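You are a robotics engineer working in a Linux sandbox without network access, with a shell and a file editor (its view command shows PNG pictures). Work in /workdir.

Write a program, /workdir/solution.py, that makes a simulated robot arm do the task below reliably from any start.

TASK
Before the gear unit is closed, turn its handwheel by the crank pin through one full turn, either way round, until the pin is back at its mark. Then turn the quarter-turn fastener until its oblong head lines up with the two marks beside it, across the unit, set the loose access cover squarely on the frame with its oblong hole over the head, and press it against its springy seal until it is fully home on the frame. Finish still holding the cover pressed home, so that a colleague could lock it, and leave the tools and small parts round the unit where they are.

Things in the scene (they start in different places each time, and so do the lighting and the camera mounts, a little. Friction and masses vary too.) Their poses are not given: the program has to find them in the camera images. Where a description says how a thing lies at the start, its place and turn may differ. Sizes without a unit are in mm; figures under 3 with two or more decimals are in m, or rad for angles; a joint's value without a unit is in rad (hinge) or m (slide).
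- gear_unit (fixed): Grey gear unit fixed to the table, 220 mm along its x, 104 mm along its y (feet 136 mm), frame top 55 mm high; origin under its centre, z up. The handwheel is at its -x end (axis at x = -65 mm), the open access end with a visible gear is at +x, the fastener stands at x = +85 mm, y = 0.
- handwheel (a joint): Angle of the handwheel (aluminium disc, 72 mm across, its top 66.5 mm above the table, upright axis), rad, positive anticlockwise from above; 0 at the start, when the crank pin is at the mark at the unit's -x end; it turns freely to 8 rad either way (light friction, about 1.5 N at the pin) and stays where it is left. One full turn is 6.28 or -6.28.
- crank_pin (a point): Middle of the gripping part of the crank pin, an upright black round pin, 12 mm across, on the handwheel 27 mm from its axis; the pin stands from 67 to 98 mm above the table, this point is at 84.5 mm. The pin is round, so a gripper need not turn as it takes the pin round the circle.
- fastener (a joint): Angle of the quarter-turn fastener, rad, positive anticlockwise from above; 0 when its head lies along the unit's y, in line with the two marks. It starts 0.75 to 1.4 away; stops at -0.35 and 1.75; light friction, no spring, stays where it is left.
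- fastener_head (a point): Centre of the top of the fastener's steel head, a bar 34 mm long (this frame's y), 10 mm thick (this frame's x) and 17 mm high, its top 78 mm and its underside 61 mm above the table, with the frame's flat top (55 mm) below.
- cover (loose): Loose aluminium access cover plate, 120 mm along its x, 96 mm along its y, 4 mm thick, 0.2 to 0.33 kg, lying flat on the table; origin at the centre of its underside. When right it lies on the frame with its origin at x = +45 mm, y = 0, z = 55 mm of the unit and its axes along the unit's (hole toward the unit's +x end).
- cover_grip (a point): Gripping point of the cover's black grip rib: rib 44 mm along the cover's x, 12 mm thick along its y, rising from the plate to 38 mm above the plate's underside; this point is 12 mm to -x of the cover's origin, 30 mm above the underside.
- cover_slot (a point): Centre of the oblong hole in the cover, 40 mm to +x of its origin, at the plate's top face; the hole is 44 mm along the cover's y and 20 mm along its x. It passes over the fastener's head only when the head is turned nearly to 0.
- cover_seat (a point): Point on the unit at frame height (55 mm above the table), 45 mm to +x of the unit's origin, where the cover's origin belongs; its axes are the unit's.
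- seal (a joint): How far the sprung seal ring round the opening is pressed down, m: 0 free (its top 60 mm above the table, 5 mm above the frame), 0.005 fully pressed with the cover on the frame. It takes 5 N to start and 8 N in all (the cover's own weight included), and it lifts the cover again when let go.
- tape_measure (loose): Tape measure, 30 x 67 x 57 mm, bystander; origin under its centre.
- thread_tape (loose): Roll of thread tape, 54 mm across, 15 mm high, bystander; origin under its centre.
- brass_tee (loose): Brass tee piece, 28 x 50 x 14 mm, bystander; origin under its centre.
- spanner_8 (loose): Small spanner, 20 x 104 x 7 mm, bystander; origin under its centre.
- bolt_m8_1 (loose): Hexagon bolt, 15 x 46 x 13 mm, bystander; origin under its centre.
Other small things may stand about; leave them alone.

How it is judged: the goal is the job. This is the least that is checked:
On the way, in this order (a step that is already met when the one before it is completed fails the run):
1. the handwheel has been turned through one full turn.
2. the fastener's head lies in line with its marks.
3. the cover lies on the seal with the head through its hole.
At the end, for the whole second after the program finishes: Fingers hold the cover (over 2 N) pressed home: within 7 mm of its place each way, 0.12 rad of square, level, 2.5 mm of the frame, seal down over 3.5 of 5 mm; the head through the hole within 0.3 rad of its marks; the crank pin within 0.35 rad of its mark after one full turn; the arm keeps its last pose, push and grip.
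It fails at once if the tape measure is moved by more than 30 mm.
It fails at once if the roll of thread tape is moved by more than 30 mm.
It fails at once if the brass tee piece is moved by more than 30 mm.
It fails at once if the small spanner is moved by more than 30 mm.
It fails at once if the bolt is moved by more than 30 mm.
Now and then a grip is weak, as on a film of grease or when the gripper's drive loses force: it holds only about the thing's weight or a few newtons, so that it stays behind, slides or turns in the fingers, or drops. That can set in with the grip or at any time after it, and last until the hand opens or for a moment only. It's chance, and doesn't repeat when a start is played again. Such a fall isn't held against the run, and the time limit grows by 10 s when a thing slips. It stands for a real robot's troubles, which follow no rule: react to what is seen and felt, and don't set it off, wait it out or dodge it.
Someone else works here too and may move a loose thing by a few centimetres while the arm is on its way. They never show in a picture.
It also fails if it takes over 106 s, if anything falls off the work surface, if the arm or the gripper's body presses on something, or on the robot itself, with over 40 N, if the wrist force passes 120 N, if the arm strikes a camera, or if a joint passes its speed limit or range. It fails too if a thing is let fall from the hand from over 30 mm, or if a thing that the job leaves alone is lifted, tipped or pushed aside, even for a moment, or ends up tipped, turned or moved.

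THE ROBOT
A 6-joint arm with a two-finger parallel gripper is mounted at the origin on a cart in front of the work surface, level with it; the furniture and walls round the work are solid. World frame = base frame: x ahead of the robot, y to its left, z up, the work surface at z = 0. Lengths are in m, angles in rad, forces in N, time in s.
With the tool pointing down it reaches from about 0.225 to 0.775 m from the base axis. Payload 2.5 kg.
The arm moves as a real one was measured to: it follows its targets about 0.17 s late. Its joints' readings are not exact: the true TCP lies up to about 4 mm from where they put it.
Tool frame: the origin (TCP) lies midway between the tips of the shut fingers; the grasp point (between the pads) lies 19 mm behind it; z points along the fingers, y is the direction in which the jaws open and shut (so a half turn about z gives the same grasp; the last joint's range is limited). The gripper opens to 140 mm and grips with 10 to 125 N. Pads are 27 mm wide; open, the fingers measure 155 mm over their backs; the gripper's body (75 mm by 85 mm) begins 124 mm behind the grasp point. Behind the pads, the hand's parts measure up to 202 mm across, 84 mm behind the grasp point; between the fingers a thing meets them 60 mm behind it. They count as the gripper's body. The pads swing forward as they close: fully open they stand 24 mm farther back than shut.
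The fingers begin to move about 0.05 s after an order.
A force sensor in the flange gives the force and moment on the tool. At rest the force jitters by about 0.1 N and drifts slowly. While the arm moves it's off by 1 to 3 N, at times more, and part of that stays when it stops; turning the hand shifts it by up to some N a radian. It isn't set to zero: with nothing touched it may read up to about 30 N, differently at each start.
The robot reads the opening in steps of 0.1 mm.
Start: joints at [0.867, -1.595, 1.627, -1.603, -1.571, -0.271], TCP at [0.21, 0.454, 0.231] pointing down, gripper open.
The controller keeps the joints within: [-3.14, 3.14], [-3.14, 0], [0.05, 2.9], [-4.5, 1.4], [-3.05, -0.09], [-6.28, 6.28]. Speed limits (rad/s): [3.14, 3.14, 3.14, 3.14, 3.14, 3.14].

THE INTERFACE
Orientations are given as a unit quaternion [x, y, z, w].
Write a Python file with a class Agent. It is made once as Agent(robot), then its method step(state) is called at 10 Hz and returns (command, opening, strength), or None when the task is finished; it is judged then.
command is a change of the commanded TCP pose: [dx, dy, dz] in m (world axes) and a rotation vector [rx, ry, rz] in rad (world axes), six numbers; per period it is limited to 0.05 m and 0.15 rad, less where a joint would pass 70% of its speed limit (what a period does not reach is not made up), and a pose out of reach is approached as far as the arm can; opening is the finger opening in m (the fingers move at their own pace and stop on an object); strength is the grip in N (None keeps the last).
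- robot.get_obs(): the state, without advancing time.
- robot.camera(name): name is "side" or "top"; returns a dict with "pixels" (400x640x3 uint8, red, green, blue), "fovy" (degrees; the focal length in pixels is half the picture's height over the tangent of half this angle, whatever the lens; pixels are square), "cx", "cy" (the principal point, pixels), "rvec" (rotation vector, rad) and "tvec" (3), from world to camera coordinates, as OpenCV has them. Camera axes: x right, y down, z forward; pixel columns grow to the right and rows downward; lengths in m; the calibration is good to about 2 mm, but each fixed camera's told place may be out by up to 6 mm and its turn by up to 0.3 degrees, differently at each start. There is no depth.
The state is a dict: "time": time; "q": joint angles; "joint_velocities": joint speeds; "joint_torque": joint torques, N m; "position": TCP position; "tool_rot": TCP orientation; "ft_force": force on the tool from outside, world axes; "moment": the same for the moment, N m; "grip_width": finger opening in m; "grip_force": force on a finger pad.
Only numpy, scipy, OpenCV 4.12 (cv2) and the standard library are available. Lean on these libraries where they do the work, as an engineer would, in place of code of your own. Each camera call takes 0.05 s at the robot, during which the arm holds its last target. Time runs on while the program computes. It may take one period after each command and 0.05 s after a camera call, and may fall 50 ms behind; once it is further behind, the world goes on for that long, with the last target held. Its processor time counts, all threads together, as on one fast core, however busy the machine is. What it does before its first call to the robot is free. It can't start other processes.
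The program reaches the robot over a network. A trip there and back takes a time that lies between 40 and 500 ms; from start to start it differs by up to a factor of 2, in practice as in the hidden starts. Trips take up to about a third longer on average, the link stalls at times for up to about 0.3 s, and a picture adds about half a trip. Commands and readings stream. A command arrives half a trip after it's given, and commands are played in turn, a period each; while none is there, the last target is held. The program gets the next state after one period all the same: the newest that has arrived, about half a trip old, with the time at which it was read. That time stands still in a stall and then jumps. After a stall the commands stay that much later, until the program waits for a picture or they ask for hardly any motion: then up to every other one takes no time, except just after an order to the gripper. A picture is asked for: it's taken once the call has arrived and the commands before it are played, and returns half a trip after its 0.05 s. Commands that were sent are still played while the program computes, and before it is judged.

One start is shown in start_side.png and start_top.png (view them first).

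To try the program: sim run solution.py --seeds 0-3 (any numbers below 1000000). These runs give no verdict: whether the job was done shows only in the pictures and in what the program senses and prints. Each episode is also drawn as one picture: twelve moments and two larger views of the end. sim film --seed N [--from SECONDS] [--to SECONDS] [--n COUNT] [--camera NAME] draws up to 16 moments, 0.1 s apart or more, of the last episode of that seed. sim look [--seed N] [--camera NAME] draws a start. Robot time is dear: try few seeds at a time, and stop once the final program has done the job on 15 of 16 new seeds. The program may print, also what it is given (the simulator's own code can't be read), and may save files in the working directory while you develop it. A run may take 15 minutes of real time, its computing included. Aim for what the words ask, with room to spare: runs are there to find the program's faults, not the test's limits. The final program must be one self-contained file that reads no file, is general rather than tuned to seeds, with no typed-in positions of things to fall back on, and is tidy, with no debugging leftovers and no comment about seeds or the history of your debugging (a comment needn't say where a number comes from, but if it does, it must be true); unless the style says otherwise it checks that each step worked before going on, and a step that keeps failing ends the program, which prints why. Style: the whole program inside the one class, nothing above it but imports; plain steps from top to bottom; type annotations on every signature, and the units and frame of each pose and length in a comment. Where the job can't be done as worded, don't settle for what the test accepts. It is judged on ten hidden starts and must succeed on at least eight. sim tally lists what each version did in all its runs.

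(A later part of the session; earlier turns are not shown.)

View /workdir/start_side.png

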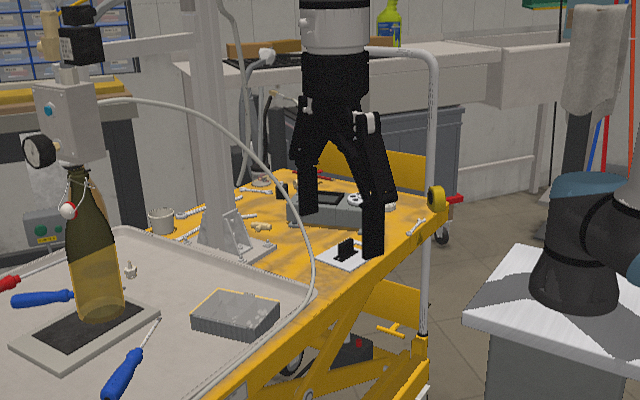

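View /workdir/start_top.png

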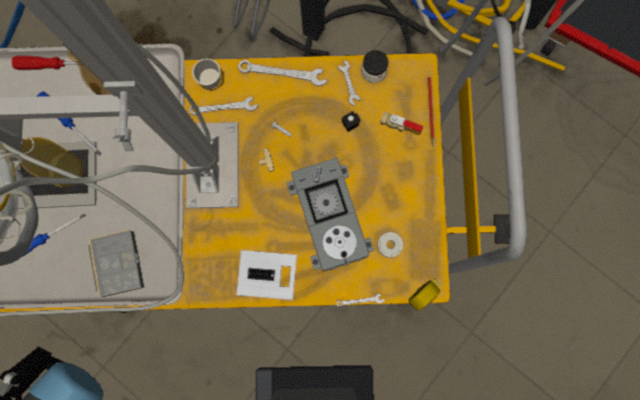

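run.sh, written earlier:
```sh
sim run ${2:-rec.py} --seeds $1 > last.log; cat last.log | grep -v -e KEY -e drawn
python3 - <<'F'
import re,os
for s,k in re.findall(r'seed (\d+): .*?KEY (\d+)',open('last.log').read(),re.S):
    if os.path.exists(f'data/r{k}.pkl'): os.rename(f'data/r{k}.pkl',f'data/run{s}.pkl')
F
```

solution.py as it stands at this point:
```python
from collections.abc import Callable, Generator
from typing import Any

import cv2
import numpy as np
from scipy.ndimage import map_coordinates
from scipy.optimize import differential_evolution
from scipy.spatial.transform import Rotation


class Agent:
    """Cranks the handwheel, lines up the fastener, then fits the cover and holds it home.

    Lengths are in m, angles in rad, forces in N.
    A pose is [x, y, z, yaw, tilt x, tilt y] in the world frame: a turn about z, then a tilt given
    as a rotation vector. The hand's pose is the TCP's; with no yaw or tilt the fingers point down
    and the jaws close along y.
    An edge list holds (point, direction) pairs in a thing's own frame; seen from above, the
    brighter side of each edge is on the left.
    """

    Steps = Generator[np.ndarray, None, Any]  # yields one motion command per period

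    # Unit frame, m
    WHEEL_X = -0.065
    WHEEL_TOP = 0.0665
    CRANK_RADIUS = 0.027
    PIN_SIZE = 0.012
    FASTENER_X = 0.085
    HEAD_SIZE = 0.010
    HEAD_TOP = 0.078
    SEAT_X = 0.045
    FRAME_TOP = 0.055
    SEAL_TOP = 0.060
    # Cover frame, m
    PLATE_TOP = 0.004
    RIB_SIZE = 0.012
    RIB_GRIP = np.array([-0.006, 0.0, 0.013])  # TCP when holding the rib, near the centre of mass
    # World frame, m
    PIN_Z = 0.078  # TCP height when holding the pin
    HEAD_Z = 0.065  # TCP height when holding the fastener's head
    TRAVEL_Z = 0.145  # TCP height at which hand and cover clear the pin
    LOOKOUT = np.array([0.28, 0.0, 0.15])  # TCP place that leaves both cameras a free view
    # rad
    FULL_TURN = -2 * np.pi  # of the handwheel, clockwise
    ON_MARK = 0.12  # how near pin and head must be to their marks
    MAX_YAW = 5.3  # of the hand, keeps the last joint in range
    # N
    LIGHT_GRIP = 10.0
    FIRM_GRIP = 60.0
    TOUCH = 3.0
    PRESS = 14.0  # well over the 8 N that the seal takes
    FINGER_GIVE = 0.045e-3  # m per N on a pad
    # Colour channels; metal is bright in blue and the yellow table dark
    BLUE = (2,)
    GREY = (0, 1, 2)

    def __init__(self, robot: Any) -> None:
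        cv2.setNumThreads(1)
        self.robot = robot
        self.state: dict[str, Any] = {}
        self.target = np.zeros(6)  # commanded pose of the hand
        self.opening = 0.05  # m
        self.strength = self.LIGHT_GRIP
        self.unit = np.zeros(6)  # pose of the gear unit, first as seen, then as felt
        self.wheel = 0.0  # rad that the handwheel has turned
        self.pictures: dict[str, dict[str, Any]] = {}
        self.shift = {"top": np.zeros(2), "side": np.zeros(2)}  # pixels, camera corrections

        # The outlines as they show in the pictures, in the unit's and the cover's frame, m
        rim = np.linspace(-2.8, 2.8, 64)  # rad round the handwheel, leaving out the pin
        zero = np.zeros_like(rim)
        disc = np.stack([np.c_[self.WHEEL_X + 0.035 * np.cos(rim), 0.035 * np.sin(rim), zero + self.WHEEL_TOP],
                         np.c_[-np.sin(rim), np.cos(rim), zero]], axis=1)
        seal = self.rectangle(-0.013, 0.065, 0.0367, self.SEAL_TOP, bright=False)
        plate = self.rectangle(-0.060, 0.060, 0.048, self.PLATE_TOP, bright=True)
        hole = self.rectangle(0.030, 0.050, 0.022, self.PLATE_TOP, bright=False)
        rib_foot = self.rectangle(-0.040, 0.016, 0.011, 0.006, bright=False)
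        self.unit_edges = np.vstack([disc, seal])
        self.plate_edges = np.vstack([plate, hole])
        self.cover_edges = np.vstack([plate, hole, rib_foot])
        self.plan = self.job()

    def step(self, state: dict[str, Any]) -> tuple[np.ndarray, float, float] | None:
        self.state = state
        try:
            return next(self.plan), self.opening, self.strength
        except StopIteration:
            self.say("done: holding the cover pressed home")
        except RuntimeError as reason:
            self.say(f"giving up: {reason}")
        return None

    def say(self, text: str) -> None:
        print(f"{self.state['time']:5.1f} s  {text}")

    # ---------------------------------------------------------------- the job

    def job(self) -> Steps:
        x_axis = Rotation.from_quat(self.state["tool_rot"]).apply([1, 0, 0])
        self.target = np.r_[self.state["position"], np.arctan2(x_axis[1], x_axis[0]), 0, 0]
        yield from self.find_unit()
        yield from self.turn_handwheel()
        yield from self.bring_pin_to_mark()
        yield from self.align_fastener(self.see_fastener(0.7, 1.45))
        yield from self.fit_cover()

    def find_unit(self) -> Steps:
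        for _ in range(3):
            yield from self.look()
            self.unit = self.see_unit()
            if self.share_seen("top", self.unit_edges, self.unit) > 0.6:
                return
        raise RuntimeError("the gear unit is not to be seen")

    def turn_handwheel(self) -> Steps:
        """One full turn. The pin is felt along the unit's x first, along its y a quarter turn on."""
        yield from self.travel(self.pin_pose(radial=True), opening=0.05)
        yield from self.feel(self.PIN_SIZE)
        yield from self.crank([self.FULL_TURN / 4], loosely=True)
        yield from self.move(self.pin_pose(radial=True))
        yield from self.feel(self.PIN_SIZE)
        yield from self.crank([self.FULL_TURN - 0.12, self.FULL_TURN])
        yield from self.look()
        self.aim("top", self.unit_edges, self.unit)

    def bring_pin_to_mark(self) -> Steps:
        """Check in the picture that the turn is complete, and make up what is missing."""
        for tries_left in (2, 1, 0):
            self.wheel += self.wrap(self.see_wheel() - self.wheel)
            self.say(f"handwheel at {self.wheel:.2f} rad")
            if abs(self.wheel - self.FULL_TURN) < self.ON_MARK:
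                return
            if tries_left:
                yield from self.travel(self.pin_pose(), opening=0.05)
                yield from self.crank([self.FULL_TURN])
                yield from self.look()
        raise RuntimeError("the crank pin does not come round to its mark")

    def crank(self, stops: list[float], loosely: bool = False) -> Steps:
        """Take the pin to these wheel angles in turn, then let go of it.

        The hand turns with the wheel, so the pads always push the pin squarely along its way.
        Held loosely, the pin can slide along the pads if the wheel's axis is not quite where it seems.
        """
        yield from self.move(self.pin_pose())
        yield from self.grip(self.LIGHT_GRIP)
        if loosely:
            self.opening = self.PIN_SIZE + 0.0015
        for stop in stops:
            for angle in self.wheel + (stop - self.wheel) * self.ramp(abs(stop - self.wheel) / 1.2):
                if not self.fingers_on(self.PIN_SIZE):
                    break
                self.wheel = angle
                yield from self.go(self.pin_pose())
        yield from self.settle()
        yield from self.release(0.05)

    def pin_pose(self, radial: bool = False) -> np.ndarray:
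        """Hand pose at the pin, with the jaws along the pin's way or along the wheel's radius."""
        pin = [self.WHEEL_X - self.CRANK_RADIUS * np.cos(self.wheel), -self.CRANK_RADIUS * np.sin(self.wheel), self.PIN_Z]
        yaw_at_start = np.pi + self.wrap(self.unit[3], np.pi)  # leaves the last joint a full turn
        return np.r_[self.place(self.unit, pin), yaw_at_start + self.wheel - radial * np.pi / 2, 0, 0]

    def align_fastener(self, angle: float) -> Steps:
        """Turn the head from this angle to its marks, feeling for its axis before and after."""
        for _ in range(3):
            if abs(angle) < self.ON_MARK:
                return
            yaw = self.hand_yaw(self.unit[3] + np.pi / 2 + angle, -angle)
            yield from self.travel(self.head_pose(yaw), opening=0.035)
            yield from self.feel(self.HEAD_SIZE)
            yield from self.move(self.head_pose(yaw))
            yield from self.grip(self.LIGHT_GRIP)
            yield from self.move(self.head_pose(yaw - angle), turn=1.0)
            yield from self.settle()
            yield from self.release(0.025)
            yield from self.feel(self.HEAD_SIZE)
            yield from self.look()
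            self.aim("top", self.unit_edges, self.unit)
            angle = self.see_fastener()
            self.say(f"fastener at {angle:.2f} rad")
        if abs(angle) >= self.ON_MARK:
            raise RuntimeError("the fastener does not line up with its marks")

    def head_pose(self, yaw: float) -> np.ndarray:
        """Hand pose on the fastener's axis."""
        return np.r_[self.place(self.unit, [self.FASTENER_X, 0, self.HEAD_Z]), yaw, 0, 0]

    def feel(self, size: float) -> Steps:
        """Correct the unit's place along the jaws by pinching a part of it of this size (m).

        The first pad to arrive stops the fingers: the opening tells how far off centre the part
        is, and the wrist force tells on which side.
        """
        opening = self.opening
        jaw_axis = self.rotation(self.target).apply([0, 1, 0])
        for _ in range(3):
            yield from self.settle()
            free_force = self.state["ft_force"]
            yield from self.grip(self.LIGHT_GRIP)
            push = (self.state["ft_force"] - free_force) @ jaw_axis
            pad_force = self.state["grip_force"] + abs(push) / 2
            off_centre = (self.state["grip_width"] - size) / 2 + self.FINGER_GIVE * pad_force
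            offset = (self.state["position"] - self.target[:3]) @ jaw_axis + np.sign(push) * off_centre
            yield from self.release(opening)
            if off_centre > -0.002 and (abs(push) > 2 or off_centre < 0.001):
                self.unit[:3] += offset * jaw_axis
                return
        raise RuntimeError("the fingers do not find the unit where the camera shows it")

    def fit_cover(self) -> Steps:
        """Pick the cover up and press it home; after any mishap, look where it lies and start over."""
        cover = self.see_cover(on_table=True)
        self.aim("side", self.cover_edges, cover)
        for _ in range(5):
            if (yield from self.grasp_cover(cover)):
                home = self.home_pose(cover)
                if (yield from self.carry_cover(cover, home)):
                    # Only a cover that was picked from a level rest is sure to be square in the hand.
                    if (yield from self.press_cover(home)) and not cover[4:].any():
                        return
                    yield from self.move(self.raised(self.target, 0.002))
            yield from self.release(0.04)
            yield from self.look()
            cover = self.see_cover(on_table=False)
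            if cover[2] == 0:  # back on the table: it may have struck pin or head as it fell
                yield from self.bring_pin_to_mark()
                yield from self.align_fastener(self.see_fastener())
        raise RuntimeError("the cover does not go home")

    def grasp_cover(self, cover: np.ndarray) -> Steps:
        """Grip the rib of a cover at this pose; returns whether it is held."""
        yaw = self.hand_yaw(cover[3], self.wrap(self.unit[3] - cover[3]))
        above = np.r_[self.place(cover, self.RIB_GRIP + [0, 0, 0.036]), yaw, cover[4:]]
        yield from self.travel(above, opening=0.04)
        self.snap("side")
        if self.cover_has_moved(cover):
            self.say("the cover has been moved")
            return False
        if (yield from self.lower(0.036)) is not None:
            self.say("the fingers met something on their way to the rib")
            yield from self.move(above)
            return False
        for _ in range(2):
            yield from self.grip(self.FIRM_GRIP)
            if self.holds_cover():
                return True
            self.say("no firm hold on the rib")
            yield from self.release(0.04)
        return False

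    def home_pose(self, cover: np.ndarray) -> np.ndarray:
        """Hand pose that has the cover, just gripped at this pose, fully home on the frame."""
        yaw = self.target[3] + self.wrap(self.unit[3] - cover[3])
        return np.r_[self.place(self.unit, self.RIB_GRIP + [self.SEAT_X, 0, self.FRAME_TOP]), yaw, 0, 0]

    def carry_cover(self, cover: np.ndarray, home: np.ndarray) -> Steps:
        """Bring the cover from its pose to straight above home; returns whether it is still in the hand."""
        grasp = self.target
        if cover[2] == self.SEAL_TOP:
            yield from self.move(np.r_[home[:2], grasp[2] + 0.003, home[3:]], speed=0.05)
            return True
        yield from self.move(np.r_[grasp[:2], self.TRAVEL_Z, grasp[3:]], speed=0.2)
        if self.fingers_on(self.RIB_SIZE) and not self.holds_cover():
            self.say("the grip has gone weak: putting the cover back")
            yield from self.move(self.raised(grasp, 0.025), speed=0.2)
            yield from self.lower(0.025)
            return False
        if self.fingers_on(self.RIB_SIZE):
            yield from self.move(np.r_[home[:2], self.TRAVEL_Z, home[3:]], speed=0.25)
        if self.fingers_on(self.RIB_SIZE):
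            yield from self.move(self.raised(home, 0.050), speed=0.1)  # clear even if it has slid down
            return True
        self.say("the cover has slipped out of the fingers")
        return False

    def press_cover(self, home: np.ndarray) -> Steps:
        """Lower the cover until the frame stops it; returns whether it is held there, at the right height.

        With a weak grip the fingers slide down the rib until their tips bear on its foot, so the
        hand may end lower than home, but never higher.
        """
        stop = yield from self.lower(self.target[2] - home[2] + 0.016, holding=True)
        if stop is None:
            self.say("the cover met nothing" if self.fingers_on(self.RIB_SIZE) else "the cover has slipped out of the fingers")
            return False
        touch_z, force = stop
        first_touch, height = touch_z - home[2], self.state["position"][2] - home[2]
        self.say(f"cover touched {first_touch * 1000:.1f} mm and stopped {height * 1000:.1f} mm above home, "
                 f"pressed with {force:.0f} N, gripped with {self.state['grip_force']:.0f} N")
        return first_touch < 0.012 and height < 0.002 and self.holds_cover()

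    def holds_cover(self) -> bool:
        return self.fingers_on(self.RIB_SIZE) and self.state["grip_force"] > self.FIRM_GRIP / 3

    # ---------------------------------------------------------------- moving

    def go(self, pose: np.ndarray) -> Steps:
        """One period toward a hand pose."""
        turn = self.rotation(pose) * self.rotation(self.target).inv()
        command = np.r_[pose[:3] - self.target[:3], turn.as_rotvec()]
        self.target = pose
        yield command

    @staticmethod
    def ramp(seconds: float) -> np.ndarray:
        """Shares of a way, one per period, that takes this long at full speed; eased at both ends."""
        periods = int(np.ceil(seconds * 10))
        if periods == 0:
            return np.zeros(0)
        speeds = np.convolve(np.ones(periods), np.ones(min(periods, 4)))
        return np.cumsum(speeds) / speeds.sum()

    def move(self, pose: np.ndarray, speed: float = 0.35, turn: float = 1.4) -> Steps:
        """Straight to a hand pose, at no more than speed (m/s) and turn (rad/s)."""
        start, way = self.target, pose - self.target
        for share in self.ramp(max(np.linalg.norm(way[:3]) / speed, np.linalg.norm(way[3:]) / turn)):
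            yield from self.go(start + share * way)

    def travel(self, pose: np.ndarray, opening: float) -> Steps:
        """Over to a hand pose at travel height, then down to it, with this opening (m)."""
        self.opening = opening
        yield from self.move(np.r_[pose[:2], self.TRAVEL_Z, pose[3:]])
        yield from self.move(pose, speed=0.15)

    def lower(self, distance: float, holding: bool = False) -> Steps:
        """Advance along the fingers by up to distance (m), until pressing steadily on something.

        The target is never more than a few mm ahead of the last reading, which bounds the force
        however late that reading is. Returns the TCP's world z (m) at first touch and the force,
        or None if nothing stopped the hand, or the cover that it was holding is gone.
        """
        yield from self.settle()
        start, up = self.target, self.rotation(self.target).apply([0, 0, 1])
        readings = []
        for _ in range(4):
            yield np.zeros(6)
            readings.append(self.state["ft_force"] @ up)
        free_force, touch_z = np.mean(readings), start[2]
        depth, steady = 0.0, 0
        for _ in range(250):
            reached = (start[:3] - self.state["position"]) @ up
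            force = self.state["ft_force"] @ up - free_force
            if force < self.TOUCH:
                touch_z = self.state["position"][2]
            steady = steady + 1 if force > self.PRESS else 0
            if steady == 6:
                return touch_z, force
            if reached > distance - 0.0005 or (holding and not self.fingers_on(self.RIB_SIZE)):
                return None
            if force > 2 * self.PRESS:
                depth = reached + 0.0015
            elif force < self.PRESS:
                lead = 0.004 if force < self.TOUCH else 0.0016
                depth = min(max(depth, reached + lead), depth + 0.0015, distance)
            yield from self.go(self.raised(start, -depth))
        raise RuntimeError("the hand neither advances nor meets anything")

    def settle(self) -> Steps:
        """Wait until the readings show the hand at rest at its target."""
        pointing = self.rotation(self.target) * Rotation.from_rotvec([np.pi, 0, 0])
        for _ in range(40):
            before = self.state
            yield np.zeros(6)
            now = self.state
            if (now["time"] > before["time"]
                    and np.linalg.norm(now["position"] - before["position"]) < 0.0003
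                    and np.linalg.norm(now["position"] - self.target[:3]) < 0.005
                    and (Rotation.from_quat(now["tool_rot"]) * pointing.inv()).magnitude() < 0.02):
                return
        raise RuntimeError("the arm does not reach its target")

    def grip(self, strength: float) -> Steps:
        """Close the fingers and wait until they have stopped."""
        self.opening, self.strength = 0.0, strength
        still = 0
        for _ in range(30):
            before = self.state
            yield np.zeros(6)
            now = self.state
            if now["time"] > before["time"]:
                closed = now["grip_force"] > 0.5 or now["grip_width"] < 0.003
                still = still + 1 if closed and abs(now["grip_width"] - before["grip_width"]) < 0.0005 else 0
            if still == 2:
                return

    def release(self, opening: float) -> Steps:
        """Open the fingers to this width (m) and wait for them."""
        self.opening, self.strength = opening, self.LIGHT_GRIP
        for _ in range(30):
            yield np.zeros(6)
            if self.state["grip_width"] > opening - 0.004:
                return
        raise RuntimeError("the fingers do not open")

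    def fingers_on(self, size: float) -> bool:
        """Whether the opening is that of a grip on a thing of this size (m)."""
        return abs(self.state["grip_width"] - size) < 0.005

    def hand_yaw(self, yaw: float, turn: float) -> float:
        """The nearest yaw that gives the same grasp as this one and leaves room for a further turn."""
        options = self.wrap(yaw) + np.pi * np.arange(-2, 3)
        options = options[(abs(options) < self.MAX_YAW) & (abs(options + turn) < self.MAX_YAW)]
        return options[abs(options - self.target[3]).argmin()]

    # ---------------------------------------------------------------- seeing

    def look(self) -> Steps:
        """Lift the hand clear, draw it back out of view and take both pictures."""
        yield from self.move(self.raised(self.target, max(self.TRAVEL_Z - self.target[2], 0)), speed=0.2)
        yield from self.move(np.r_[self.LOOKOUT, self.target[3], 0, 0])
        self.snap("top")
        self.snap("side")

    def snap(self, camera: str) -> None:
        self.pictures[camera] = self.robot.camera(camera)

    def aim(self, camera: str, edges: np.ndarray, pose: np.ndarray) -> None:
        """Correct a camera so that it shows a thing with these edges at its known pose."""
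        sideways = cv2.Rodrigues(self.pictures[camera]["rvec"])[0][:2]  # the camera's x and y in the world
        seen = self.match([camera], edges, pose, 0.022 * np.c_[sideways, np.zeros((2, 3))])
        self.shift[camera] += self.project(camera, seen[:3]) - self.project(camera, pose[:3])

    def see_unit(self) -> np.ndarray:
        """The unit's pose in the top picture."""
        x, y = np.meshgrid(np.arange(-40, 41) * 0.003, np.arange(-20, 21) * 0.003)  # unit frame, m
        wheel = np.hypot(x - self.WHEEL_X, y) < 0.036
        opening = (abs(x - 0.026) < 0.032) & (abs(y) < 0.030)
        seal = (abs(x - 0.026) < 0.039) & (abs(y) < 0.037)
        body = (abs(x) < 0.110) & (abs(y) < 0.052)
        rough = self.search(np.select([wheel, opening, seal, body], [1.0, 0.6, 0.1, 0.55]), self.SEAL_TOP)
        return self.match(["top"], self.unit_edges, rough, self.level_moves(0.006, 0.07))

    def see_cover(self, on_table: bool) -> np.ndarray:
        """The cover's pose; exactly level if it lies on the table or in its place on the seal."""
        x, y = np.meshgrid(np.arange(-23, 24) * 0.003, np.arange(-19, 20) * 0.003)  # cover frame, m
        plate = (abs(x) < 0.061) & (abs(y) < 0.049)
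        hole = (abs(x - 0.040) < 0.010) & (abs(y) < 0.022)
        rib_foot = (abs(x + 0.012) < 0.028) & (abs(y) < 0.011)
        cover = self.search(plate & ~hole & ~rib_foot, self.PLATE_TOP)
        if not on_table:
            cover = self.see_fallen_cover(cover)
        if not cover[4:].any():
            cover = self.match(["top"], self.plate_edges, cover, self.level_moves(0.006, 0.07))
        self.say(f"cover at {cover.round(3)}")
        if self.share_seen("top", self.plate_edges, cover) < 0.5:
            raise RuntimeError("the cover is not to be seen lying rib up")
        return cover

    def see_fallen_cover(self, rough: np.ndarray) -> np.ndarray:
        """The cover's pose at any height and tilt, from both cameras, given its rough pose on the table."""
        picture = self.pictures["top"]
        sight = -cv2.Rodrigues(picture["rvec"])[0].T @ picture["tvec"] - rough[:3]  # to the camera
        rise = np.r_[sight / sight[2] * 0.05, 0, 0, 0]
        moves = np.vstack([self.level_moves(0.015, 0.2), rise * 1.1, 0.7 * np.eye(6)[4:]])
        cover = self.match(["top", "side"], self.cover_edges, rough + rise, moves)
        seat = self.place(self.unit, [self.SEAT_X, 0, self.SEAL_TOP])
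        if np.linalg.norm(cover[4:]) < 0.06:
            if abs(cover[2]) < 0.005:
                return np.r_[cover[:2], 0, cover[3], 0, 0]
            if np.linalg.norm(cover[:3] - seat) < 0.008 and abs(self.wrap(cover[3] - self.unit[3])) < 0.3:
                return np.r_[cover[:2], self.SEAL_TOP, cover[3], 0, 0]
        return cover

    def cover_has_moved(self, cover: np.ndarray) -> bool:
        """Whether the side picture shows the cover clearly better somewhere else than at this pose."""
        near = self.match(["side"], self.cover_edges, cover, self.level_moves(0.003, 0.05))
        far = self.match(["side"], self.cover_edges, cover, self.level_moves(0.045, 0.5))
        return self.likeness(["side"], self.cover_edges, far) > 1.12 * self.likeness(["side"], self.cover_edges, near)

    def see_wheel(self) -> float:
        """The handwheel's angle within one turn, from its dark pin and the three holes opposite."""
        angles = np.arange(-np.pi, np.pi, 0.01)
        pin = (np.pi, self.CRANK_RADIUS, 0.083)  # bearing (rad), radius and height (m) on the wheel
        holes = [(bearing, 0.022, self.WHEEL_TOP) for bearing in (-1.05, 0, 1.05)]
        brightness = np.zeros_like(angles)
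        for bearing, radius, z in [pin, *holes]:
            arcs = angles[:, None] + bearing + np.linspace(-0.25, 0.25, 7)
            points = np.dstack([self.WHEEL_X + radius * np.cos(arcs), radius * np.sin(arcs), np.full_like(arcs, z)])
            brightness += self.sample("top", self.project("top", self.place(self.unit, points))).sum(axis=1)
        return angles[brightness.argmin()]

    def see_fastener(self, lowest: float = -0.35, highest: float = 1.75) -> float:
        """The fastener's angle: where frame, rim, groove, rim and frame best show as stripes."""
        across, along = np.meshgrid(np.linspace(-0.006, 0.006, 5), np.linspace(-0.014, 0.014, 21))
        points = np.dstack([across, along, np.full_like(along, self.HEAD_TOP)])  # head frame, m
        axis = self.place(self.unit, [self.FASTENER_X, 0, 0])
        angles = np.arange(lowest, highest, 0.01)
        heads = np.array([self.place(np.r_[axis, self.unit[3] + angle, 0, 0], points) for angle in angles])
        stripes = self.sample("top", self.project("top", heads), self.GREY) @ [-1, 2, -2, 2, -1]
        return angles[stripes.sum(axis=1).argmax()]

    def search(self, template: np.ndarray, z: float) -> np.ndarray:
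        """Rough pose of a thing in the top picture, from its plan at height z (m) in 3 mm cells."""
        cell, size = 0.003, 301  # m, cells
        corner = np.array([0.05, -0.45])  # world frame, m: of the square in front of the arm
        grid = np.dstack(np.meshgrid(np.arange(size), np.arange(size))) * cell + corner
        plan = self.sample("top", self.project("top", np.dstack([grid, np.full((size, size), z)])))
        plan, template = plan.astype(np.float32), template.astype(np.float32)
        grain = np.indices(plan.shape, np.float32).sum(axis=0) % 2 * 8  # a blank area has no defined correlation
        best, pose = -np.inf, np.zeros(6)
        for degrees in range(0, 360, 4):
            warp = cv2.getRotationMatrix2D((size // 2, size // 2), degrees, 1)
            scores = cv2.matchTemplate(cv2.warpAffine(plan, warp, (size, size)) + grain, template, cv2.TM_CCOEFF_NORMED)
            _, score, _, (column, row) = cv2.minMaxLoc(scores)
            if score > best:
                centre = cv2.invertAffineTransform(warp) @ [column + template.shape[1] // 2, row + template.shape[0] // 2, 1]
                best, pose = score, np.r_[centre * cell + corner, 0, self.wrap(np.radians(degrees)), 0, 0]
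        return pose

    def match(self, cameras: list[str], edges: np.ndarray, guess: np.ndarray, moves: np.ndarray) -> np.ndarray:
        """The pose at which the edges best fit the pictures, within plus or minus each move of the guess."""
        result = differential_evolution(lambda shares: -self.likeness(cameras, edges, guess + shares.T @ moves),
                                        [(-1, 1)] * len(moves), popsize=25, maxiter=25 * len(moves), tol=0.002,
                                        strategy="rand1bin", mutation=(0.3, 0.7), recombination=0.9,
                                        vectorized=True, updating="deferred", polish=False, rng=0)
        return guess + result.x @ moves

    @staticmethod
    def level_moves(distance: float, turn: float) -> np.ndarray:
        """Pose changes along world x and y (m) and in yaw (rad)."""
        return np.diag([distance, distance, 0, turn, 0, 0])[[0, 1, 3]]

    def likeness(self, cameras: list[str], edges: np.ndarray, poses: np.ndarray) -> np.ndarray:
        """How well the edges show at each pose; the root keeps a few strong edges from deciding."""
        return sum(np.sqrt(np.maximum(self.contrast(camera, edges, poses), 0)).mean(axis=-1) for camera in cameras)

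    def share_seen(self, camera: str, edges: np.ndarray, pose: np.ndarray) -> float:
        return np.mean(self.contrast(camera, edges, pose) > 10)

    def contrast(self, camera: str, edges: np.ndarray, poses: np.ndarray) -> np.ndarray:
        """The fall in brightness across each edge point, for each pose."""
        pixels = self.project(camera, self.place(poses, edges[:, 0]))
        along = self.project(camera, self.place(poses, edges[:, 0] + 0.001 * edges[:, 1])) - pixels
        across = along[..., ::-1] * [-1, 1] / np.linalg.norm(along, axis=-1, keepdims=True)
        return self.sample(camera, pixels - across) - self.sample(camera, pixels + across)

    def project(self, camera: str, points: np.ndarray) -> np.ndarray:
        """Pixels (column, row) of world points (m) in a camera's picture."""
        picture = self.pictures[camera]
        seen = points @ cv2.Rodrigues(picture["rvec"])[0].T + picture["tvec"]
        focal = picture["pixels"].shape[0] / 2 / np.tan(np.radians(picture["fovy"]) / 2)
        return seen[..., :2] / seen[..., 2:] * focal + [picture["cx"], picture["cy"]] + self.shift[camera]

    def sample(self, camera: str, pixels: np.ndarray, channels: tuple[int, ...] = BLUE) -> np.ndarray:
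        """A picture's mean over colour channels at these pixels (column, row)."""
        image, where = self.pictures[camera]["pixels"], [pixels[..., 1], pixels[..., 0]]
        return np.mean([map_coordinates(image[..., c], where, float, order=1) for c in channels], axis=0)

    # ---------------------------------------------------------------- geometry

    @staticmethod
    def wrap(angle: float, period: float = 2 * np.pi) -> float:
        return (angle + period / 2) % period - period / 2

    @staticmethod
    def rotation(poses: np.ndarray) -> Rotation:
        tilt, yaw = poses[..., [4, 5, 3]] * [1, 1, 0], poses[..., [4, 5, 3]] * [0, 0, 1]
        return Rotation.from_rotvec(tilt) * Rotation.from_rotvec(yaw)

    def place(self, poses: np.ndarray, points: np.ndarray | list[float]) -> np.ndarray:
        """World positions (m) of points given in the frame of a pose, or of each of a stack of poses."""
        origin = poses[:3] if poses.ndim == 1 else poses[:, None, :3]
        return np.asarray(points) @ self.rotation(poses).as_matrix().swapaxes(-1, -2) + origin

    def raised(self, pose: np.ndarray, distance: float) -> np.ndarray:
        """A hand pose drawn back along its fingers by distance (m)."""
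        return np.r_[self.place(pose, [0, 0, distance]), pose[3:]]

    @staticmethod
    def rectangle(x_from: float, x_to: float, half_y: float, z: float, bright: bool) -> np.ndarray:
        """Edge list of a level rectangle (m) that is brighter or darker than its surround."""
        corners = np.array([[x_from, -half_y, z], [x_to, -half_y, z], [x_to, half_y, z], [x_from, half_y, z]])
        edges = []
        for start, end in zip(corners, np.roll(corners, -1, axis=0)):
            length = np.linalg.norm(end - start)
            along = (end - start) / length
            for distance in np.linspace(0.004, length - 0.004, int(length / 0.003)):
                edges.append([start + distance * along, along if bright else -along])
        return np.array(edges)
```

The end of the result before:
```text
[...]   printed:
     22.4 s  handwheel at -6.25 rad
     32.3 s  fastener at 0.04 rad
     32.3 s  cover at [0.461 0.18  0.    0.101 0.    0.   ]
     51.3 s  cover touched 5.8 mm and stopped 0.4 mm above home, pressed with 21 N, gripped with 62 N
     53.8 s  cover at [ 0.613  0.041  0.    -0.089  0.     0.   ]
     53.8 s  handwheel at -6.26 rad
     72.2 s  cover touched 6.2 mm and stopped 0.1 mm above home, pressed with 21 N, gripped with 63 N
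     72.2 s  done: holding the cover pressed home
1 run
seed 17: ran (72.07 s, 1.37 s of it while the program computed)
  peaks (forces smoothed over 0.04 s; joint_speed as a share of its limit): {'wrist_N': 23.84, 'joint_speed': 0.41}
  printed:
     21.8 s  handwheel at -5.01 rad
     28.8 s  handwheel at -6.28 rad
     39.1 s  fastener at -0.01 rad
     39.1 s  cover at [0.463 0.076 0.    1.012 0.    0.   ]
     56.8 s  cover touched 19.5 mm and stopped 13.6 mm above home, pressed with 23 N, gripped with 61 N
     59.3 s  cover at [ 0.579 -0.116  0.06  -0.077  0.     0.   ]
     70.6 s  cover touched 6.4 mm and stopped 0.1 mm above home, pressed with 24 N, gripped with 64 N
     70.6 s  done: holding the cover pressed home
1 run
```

```bash
cd /workdir; python3 - <<'E'
s=open('solution.py').read()
def rep(a,b):
    global s
    assert s.count(a)==1,a
    s=s.replace(a,b)
rep('import Callable, Generator','import Generator')
rep('''    Lengths are in m, angles in rad, forces in N.
''','''    Lengths are in m, angles in rad, forces in N; an opening is the gap between the pads.
''')
rep('''        pin = [self.WHEEL_X - self.CRANK_RADIUS * np.cos(self.wheel), -self.CRANK_RADIUS * np.sin(self.wheel), self.PIN_Z]
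''','''        x, y = -self.CRANK_RADIUS * np.cos(self.wheel), -self.CRANK_RADIUS * np.sin(self.wheel)
        pin = [self.WHEEL_X + x, y, self.PIN_Z]  # unit frame, m
''')
rep('''            self.opening = self.PIN_SIZE + 0.0015
''','''            self.opening = self.PIN_SIZE + 0.0015  # m
''')
rep('''        for _ in range(3):
            if abs(angle) < self.ON_MARK:
                return
            yaw =''','''        tries = 0
        while abs(angle) > self.ON_MARK:
            if tries == 3:
                raise RuntimeError("the fastener does not line up with its marks")
            tries += 1
            yaw =''')
rep('''        if abs(angle) >= self.ON_MARK:
            raise RuntimeError("the fastener does not line up with its marks")
''','')
rep('self.see_fastener(0.7, 1.45))','self.see_fastener(0.7, 1.45))  # rad, the range it starts in')
rep('''            offset = (self.state["position"] - self.target[:3]) @ jaw_axis + np.sign(push) * off_centre
''','''            arm_give = (self.state["position"] - self.target[:3]) @ jaw_axis
            offset = arm_give + np.sign(push) * off_centre  # m along the jaws, from the target to the part
''')
rep("self.raised(self.target, 0.002))","self.raised(self.target, 0.002))  # m, eases the push before letting go")
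rep('''        above = np.r_[self.place(cover, self.RIB_GRIP + [0, 0, 0.036]), yaw, cover[4:]]
''','''        approach = 0.036  # m along the cover's z, starts the fingertips clear above the rib
        above = np.r_[self.place(cover, self.RIB_GRIP + [0, 0, approach]), yaw, cover[4:]]
''')
rep('self.lower(0.036)','self.lower(approach)')
rep('''        if cover[2] == self.SEAL_TOP:
''','''        if cover[2] == self.SEAL_TOP:  # the head is through the hole already: lift 3 mm and centre it
''')
rep('''self.raised(grasp, 0.025), speed=0.2)
''','''self.raised(grasp, 0.025), speed=0.2)  # m, as far as it can have slid down
''')
rep("# clear even if it has slid down","# m, clear of the head even if it has slid down")
rep('''holding=True)
''','''holding=True)  # m, to 16 mm below home
''')
rep('''            self.say("the cover met nothing" if self.fingers_on(self.RIB_SIZE) else "the cover has slipped out of the fingers")
''','''            self.say("the cover met nothing" if self.fingers_on(self.RIB_SIZE) else "the cover has dropped")
''')
rep('''self.state["position"][2] - home[2]
''','''self.state["position"][2] - home[2]  # m above home
''')
rep('''        depth, steady = 0.0, 0
''','''        depth, steady = 0.0, 0  # m commanded along the fingers; periods of pressing
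''')
rep('''                centre = cv2.invertAffineTransform(warp) @ [column + template.shape[1] // 2, row + template.shape[0] // 2, 1]
''','''                middle = [column + template.shape[1] // 2, row + template.shape[0] // 2, 1]
                centre = cv2.invertAffineTransform(warp) @ middle
''')
rep("        rise = np.r_[sight / sight[2] * 0.05, 0, 0, 0]\n","        rise = np.r_[sight / sight[2] * 0.05, 0, 0, 0]  # pose change, 50 mm up that line of sight\n")
rep("[self.SEAT_X, 0, self.SEAL_TOP])\n","[self.SEAT_X, 0, self.SEAL_TOP])  # world frame, m\n")
rep('self.say(f"cover at {cover.round(3)}")','self.say(f"cover at pose {cover.round(3).tolist()}")')
open('solution.py','w').write(s)
E
awk 'length>120' solution.py; sim run solution.py --seeds 100-107 | tee f1.log | grep -v -e printed
```

```text
seed 100: ran (53.23 s, 0.53 s of it while the program computed)
  peaks (forces smoothed over 0.04 s; joint_speed as a share of its limit): {'wrist_N': 20.47, 'joint_speed': 0.51}
     22.4 s  handwheel at -6.28 rad
     32.7 s  fastener at 0.00 rad
     32.7 s  cover at pose [0.457, 0.065, 0.0, -1.978, 0.0, 0.0]
     51.7 s  cover touched 6.2 mm and stopped 0.6 mm above home, pressed with 20 N, gripped with 62 N
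     51.7 s  done: holding the cover pressed home
seed 101: ran (55.99 s, 0.53 s of it while the program computed)
  peaks (forces smoothed over 0.04 s; joint_speed as a share of its limit): {'wrist_N': 21.57, 'joint_speed': 0.5}
     23.5 s  handwheel at -6.26 rad
     34.7 s  fastener at 0.03 rad
     34.7 s  cover at pose [0.45, 0.103, 0.0, -2.876, 0.0, 0.0]
     54.5 s  cover touched 7.0 mm and stopped 0.8 mm above home, pressed with 20 N, gripped with 62 N
     54.5 s  done: holding the cover pressed home
seed 102: ran (62.29 s, 1.53 s of it while the program computed)
  peaks (forces smoothed over 0.04 s; joint_speed as a share of its limit): {'wrist_N': 23.95, 'joint_speed': 0.53}; upsets: ['cover was moved 26 mm at 35.4 s']
     23.1 s  handwheel at -6.29 rad
     33.8 s  fastener at 0.03 rad
     33.8 s  cover at pose [0.47, 0.153, 0.0, -3.179, 0.0, 0.0]
     37.2 s  the cover has been moved
     39.6 s  cover at pose [0.446, 0.161, 0.0, -3.169, 0.0, 0.0]
     39.6 s  handwheel at -6.29 rad
     60.8 s  cover touched 6.2 mm and stopped 0.7 mm above home, pressed with 20 N, gripped with 62 N
     60.8 s  done: holding the cover pressed home
seed 103: ran (59.06 s, 0.56 s of it while the program computed)
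  peaks (forces smoothed over 0.04 s; joint_speed as a share of its limit): {'wrist_N': 21.49, 'joint_speed': 0.42}; upsets: ['cover was moved 18 mm at 3.4 s']
     23.5 s  handwheel at -6.29 rad
     34.5 s  fastener at 0.01 rad
     34.5 s  cover at pose [0.6, -0.011, 0.0, 2.213, 0.0, 0.0]
     57.5 s  cover touched 5.5 mm and stopped 0.2 mm above home, pressed with 20 N, gripped with 63 N
     57.5 s  done: holding the cover pressed home
seed 104: ran (53.68 s, 0.47 s of it while the program computed)
  peaks (forces smoothed over 0.04 s; joint_speed as a share of its limit): {'wrist_N': 24.41, 'joint_speed': 0.41}
     22.4 s  handwheel at -6.26 rad
     32.8 s  fastener at 0.01 rad
     32.8 s  cover at pose [0.449, 0.068, 0.0, -0.325, 0.0, 0.0]
     52.2 s  cover touched 6.4 mm and stopped 0.5 mm above home, pressed with 24 N, gripped with 62 N
     52.2 s  done: holding the cover pressed home
seed 105: ran (56.54 s, 0.47 s of it while the program computed)
  peaks (forces smoothed over 0.04 s; joint_speed as a share of its limit): {'wrist_N': 23.91, 'joint_speed': 0.42}; upsets: ['cover was moved 29 mm at 4.2 s']
     23.5 s  handwheel at -6.28 rad
     34.4 s  fastener at 0.00 rad
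     34.4 s  cover at pose [0.534, 0.12, 0.0, -0.806, 0.0, 0.0]
     55.0 s  cover touched 5.9 mm and stopped 0.5 mm above home, pressed with 21 N, gripped with 63 N
     55.0 s  done: holding the cover pressed home
seed 106: ran (53.22 s, 0.45 s of it while the program computed)
  peaks (forces smoothed over 0.04 s; joint_speed as a share of its limit): {'wrist_N': 23.23, 'joint_speed': 0.41}
     23.4 s  handwheel at -6.25 rad
     33.6 s  fastener at 0.00 rad
     33.6 s  cover at pose [0.585, 0.071, 0.0, -0.323, 0.0, 0.0]
     51.8 s  cover touched 6.0 mm and stopped 0.2 mm above home, pressed with 22 N, gripped with 63 N
     51.8 s  done: holding the cover pressed home
seed 107: ran (55.15 s, 0.57 s of it while the program computed)
  peaks (forces smoothed over 0.04 s; joint_speed as a share of its limit): {'wrist_N': 22.17, 'joint_speed': 0.41}
     23.5 s  handwheel at -6.27 rad
     33.7 s  fastener at 0.00 rad
     33.7 s  cover at pose [0.461, 0.131, 0.0, 1.339, 0.0, 0.0]
     53.7 s  cover touched 6.7 mm and stopped 0.6 mm above home, pressed with 22 N, gripped with 62 N
     53.7 s  done: holding the cover pressed home
seed 100 drawn, picture: /workdir/pics/film_44_100.png
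seed 101 drawn, picture: /workdir/pics/film_44_101.png
seed 102 drawn, picture: /workdir/pics/film_44_102.png
seed 103 drawn, picture: /workdir/pics/film_44_103.png
seed 104 drawn, picture: /workdir/pics/film_44_104.png
seed 105 drawn, picture: /workdir/pics/film_44_105.png
seed 106 drawn, picture: /workdir/pics/film_44_106.png
seed 107 drawn, picture: /workdir/pics/film_44_107.png
8 run
```

View /workdir/pics/film_44_103.png

```bash
cd /workdir; sim run solution.py --seeds 108-115 | tee f2.log | grep -v -e printed
```

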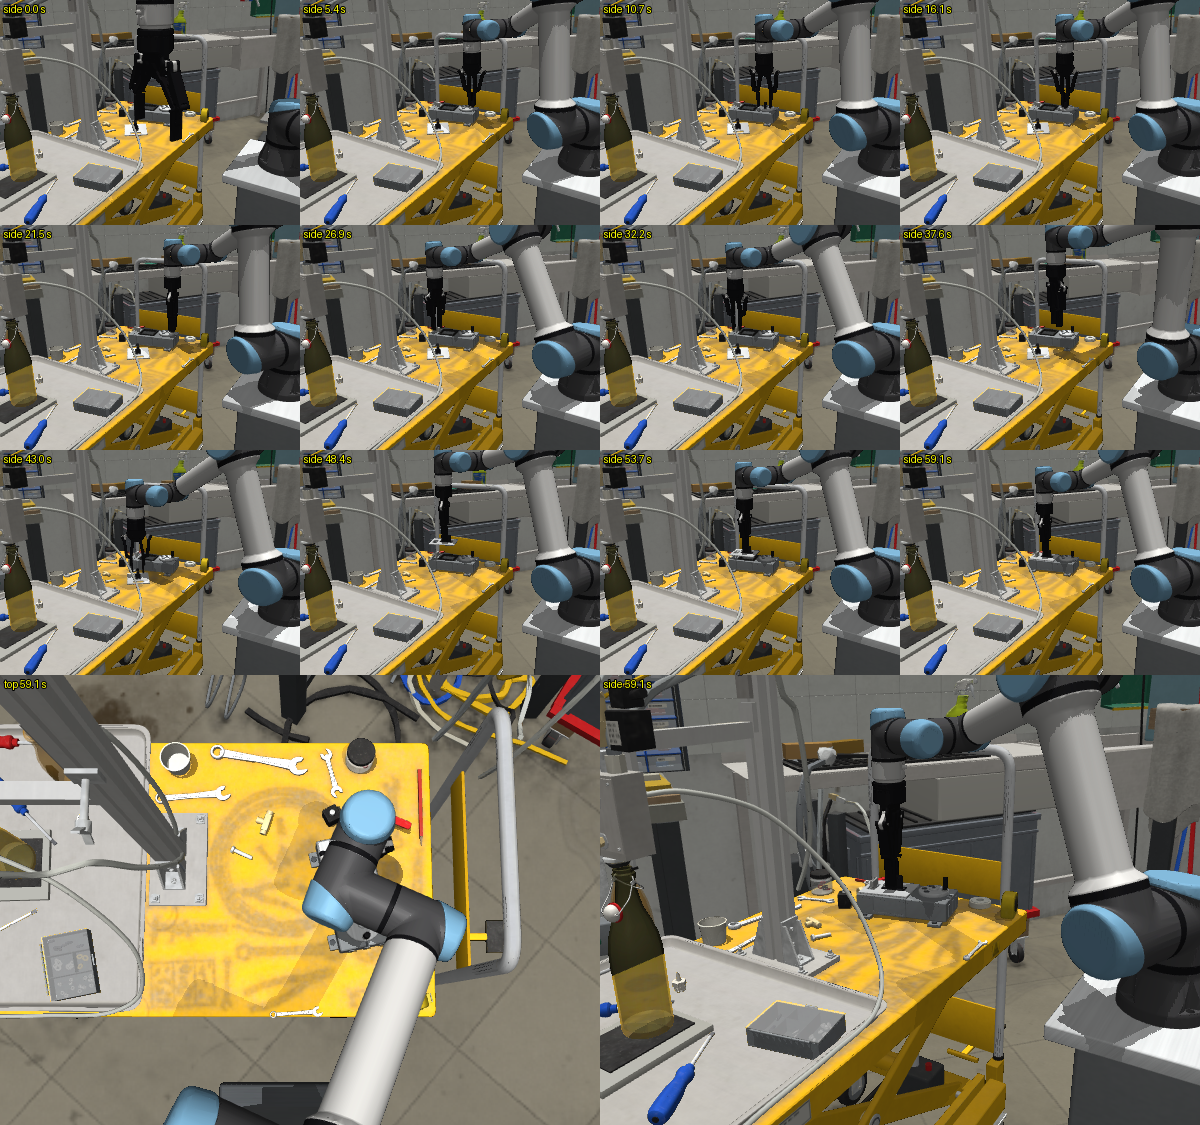

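```text
seed 108: ran (53.51 s, 0.47 s of it while the program computed)
  peaks (forces smoothed over 0.04 s; joint_speed as a share of its limit): {'wrist_N': 20.61, 'joint_speed': 0.49}; upsets: ['cover was moved 27 mm at 8.6 s']
     22.3 s  handwheel at -6.25 rad
     32.5 s  fastener at -0.01 rad
     32.5 s  cover at pose [0.418, 0.154, 0.0, -1.649, 0.0, 0.0]
     52.0 s  cover touched 6.9 mm and stopped 0.7 mm above home, pressed with 20 N, gripped with 62 N
     52.0 s  done: holding the cover pressed home
seed 109: ran (57.32 s, 0.53 s of it while the program computed)
  peaks (forces smoothed over 0.04 s; joint_speed as a share of its limit): {'wrist_N': 22.01, 'joint_speed': 0.41}
     22.7 s  handwheel at -6.27 rad
     33.2 s  fastener at 0.02 rad
     33.2 s  cover at pose [0.465, 0.072, 0.0, 2.589, 0.0, 0.0]
     55.8 s  cover touched 6.3 mm and stopped 0.7 mm above home, pressed with 21 N, gripped with 62 N
     55.8 s  done: holding the cover pressed home
seed 110: ran (50.35 s, 0.53 s of it while the program computed)
  peaks (forces smoothed over 0.04 s; joint_speed as a share of its limit): {'wrist_N': 23.19, 'joint_speed': 0.41}
     22.0 s  handwheel at -6.27 rad
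     31.6 s  fastener at -0.02 rad
     31.6 s  cover at pose [0.459, 0.094, 0.0, -0.217, 0.0, 0.0]
     48.9 s  cover touched 5.9 mm and stopped 0.5 mm above home, pressed with 22 N, gripped with 62 N
     48.9 s  done: holding the cover pressed home
seed 111: ran (55.48 s, 0.49 s of it while the program computed)
  peaks (forces smoothed over 0.04 s; joint_speed as a share of its limit): {'wrist_N': 21.61, 'joint_speed': 0.48}
     23.0 s  handwheel at -6.28 rad
     33.6 s  fastener at -0.03 rad
     33.6 s  cover at pose [0.541, 0.053, 0.0, -2.126, 0.0, 0.0]
     54.0 s  cover touched 6.6 mm and stopped 0.4 mm above home, pressed with 21 N, gripped with 62 N
     54.0 s  done: holding the cover pressed home
seed 112: ran (53.27 s, 0.42 s of it while the program computed)
  peaks (forces smoothed over 0.04 s; joint_speed as a share of its limit): {'wrist_N': 20.89, 'joint_speed': 0.42}
     22.3 s  handwheel at -6.27 rad
     32.2 s  fastener at -0.01 rad
     32.2 s  cover at pose [0.437, 0.14, 0.0, -0.003, 0.0, 0.0]
     51.8 s  cover touched 6.3 mm and stopped 0.7 mm above home, pressed with 20 N, gripped with 62 N
     51.8 s  done: holding the cover pressed home
seed 113: ran (58.6 s, 0.43 s of it while the program computed)
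  peaks (forces smoothed over 0.04 s; joint_speed as a share of its limit): {'wrist_N': 23.83, 'joint_speed': 0.42}
     23.2 s  handwheel at -6.28 rad
     33.3 s  fastener at 0.00 rad
     33.3 s  cover at pose [0.463, 0.178, 0.0, 1.57, 0.0, 0.0]
     57.1 s  cover touched 6.4 mm and stopped -5.3 mm above home, pressed with 18 N, gripped with 75 N
     57.1 s  done: holding the cover pressed home
seed 114: ran (54.0 s, 0.56 s of it while the program computed)
  peaks (forces smoothed over 0.04 s; joint_speed as a share of its limit): {'wrist_N': 22.94, 'joint_speed': 0.47}
     22.1 s  handwheel at -6.28 rad
     32.2 s  fastener at 0.01 rad
     32.2 s  cover at pose [0.477, 0.054, 0.0, -2.599, 0.0, 0.0]
     52.5 s  cover touched 6.0 mm and stopped 0.4 mm above home, pressed with 22 N, gripped with 62 N
     52.5 s  done: holding the cover pressed home
seed 115: ran (54.63 s, 0.47 s of it while the program computed)
  peaks (forces smoothed over 0.04 s; joint_speed as a share of its limit): {'wrist_N': 22.43, 'joint_speed': 0.41}
     23.0 s  handwheel at -6.27 rad
     33.4 s  fastener at 0.00 rad
     33.4 s  cover at pose [0.461, 0.077, 0.0, 0.717, 0.0, 0.0]
     53.2 s  cover touched 6.4 mm and stopped 0.7 mm above home, pressed with 23 N, gripped with 63 N
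     53.2 s  done: holding the cover pressed home
seed 108 drawn, picture: /workdir/pics/film_52_108.png
seed 109 drawn, picture: /workdir/pics/film_52_109.png
seed 110 drawn, picture: /workdir/pics/film_52_110.png
seed 111 drawn, picture: /workdir/pics/film_52_111.png
seed 112 drawn, picture: /workdir/pics/film_52_112.png
seed 113 drawn, picture: /workdir/pics/film_52_113.png
seed 114 drawn, picture: /workdir/pics/film_52_114.png
seed 115 drawn, picture: /workdir/pics/film_52_115.png
8 run
```

```bash
cd /workdir; python3 - <<'E'
import cv2,glob,numpy as np
T=[]
for s in range(100,116):
    im=cv2.imread(glob.glob(f'pics/film_*_{s}.png')[0])[835:965,810:1010]
    im=cv2.resize(im,None,fx=2.4,fy=2.4,interpolation=cv2.INTER_CUBIC); cv2.putText(im,str(s),(5,25),0,.8,(0,0,255),2); T.append(im)
cv2.imwrite('m.png',np.vstack([np.hstack(T[i*4:i*4+4]) for i in range(4)]))
E
sim tally; mkdir -p dev; mv base.py dev.py drop.py e1.py grab.py rec.py run.sh show.py t?.py v1.py *.log m2.png dev/; ls
```

View /workdir/m.png

```text
version 1, grab.py: 2 runs, on seeds 0-1; peak wrist force 0 N, highest fall 0 mm, largest shift of a thing to be left alone 0 mm
version 2, grab.py: 14 runs, on seeds 2-15; peak wrist force 0 N, highest fall 0 mm, largest shift of a thing to be left alone 0 mm
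version 3, e1.py: 1 runs, on seeds 0; peak wrist force 25 N, highest fall 0 mm, largest shift of a thing to be left alone 0 mm
version 4, rec.py: 12 runs, on seeds 0-10; peak wrist force 30 N, highest fall 0 mm, largest shift of a thing to be left alone 0 mm
version 5, drop.py: 4 runs, on seeds 11-14; peak wrist force 25 N, highest fall 51 mm, largest shift of a thing to be left alone 0 mm
version 6, ta.py: 1 runs, on seeds 15; peak wrist force 24 N, highest fall 1 mm, largest shift of a thing to be left alone 0 mm
version 7, tb.py: 1 runs, on seeds 16; peak wrist force 21 N, highest fall 11 mm, largest shift of a thing to be left alone 17 mm
version 8, tc.py: 1 runs, on seeds 17; peak wrist force 24 N, highest fall 1 mm, largest shift of a thing to be left alone 0 mm
version 9, solution.py as it stands: 16 runs, on seeds 100-115; peak wrist force 24 N, highest fall 0 mm, largest shift of a thing to be left alone 0 mm
data
dev
m.png
pics
solution.py
start_side.png
start_top.png
```

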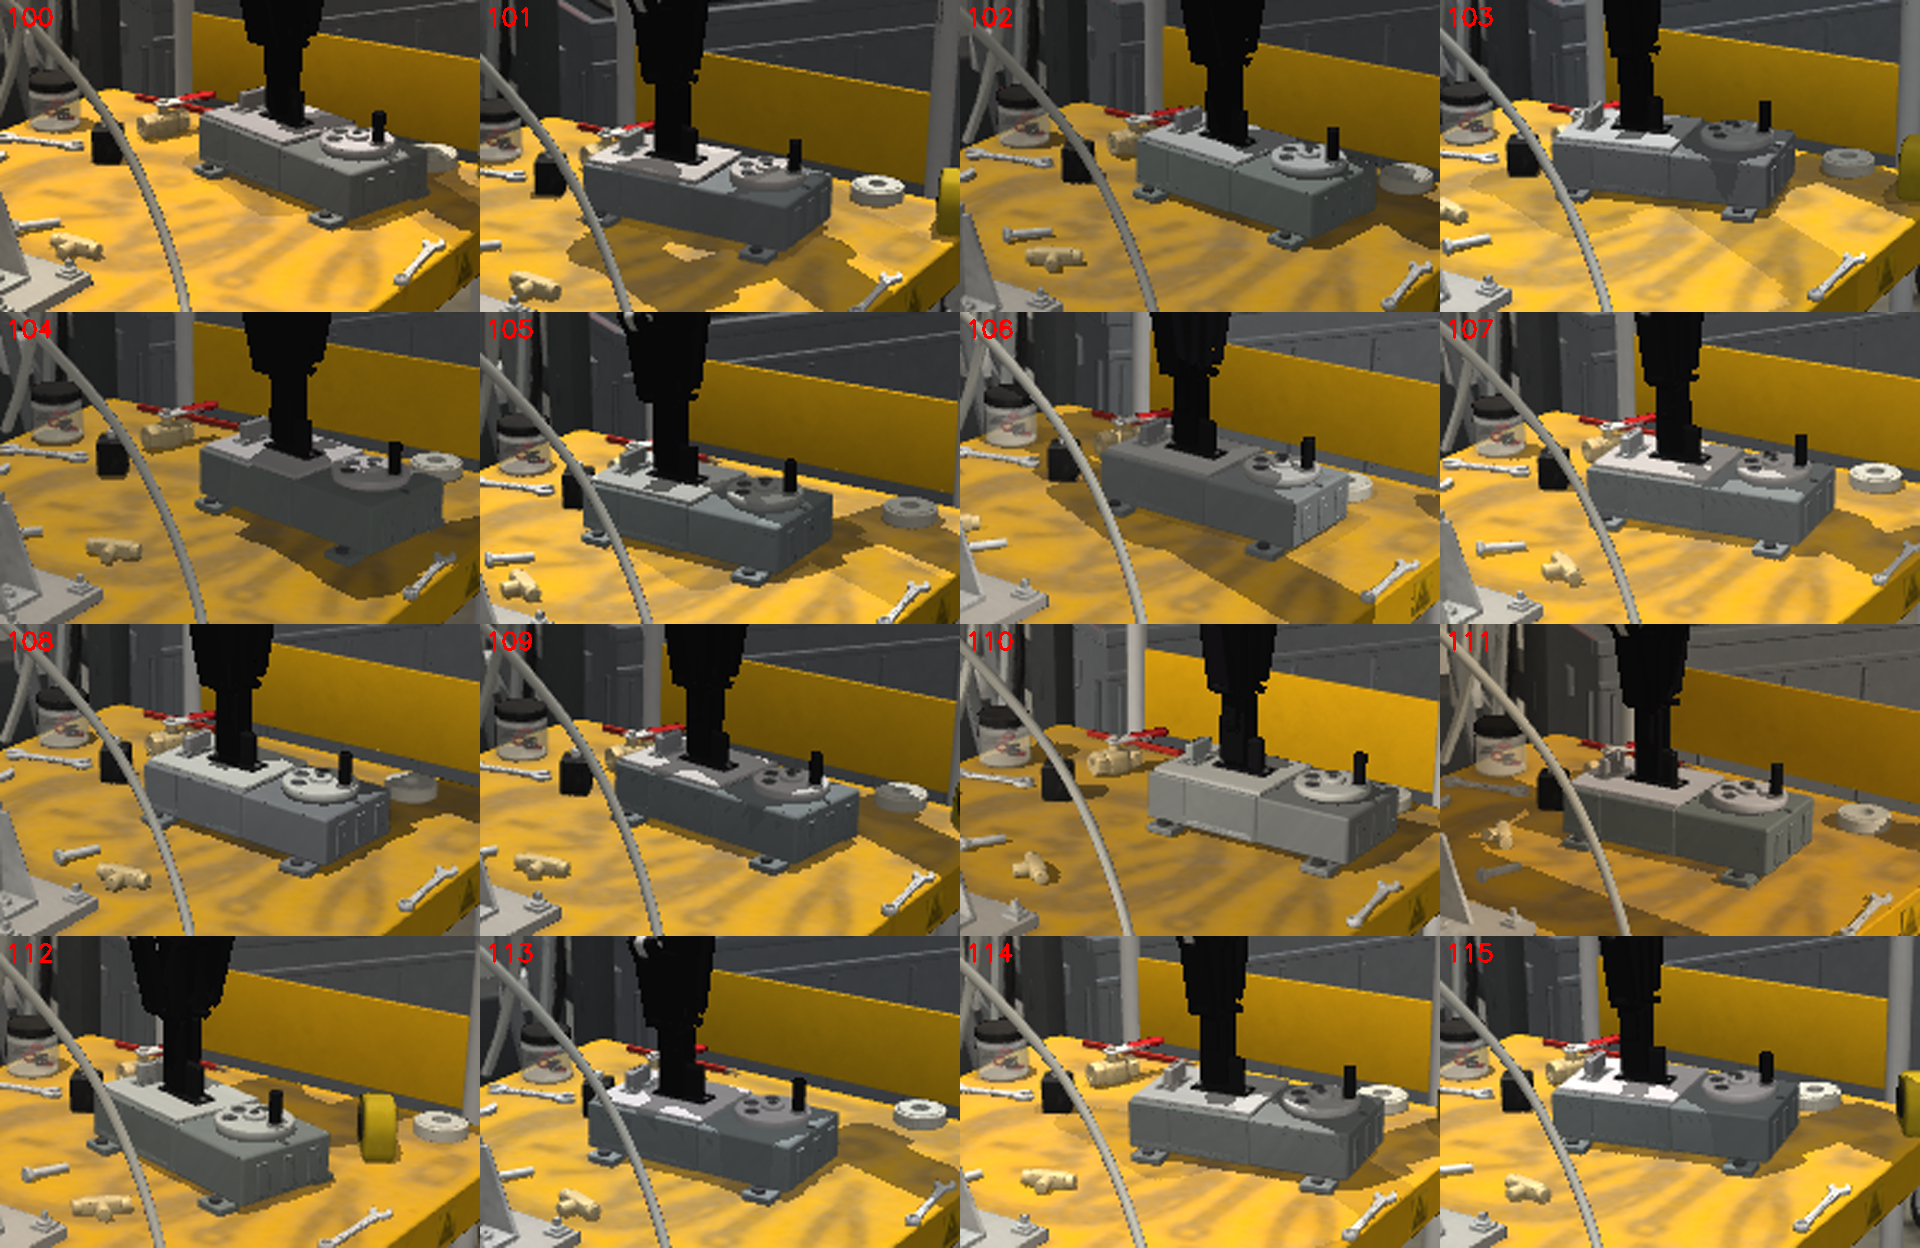

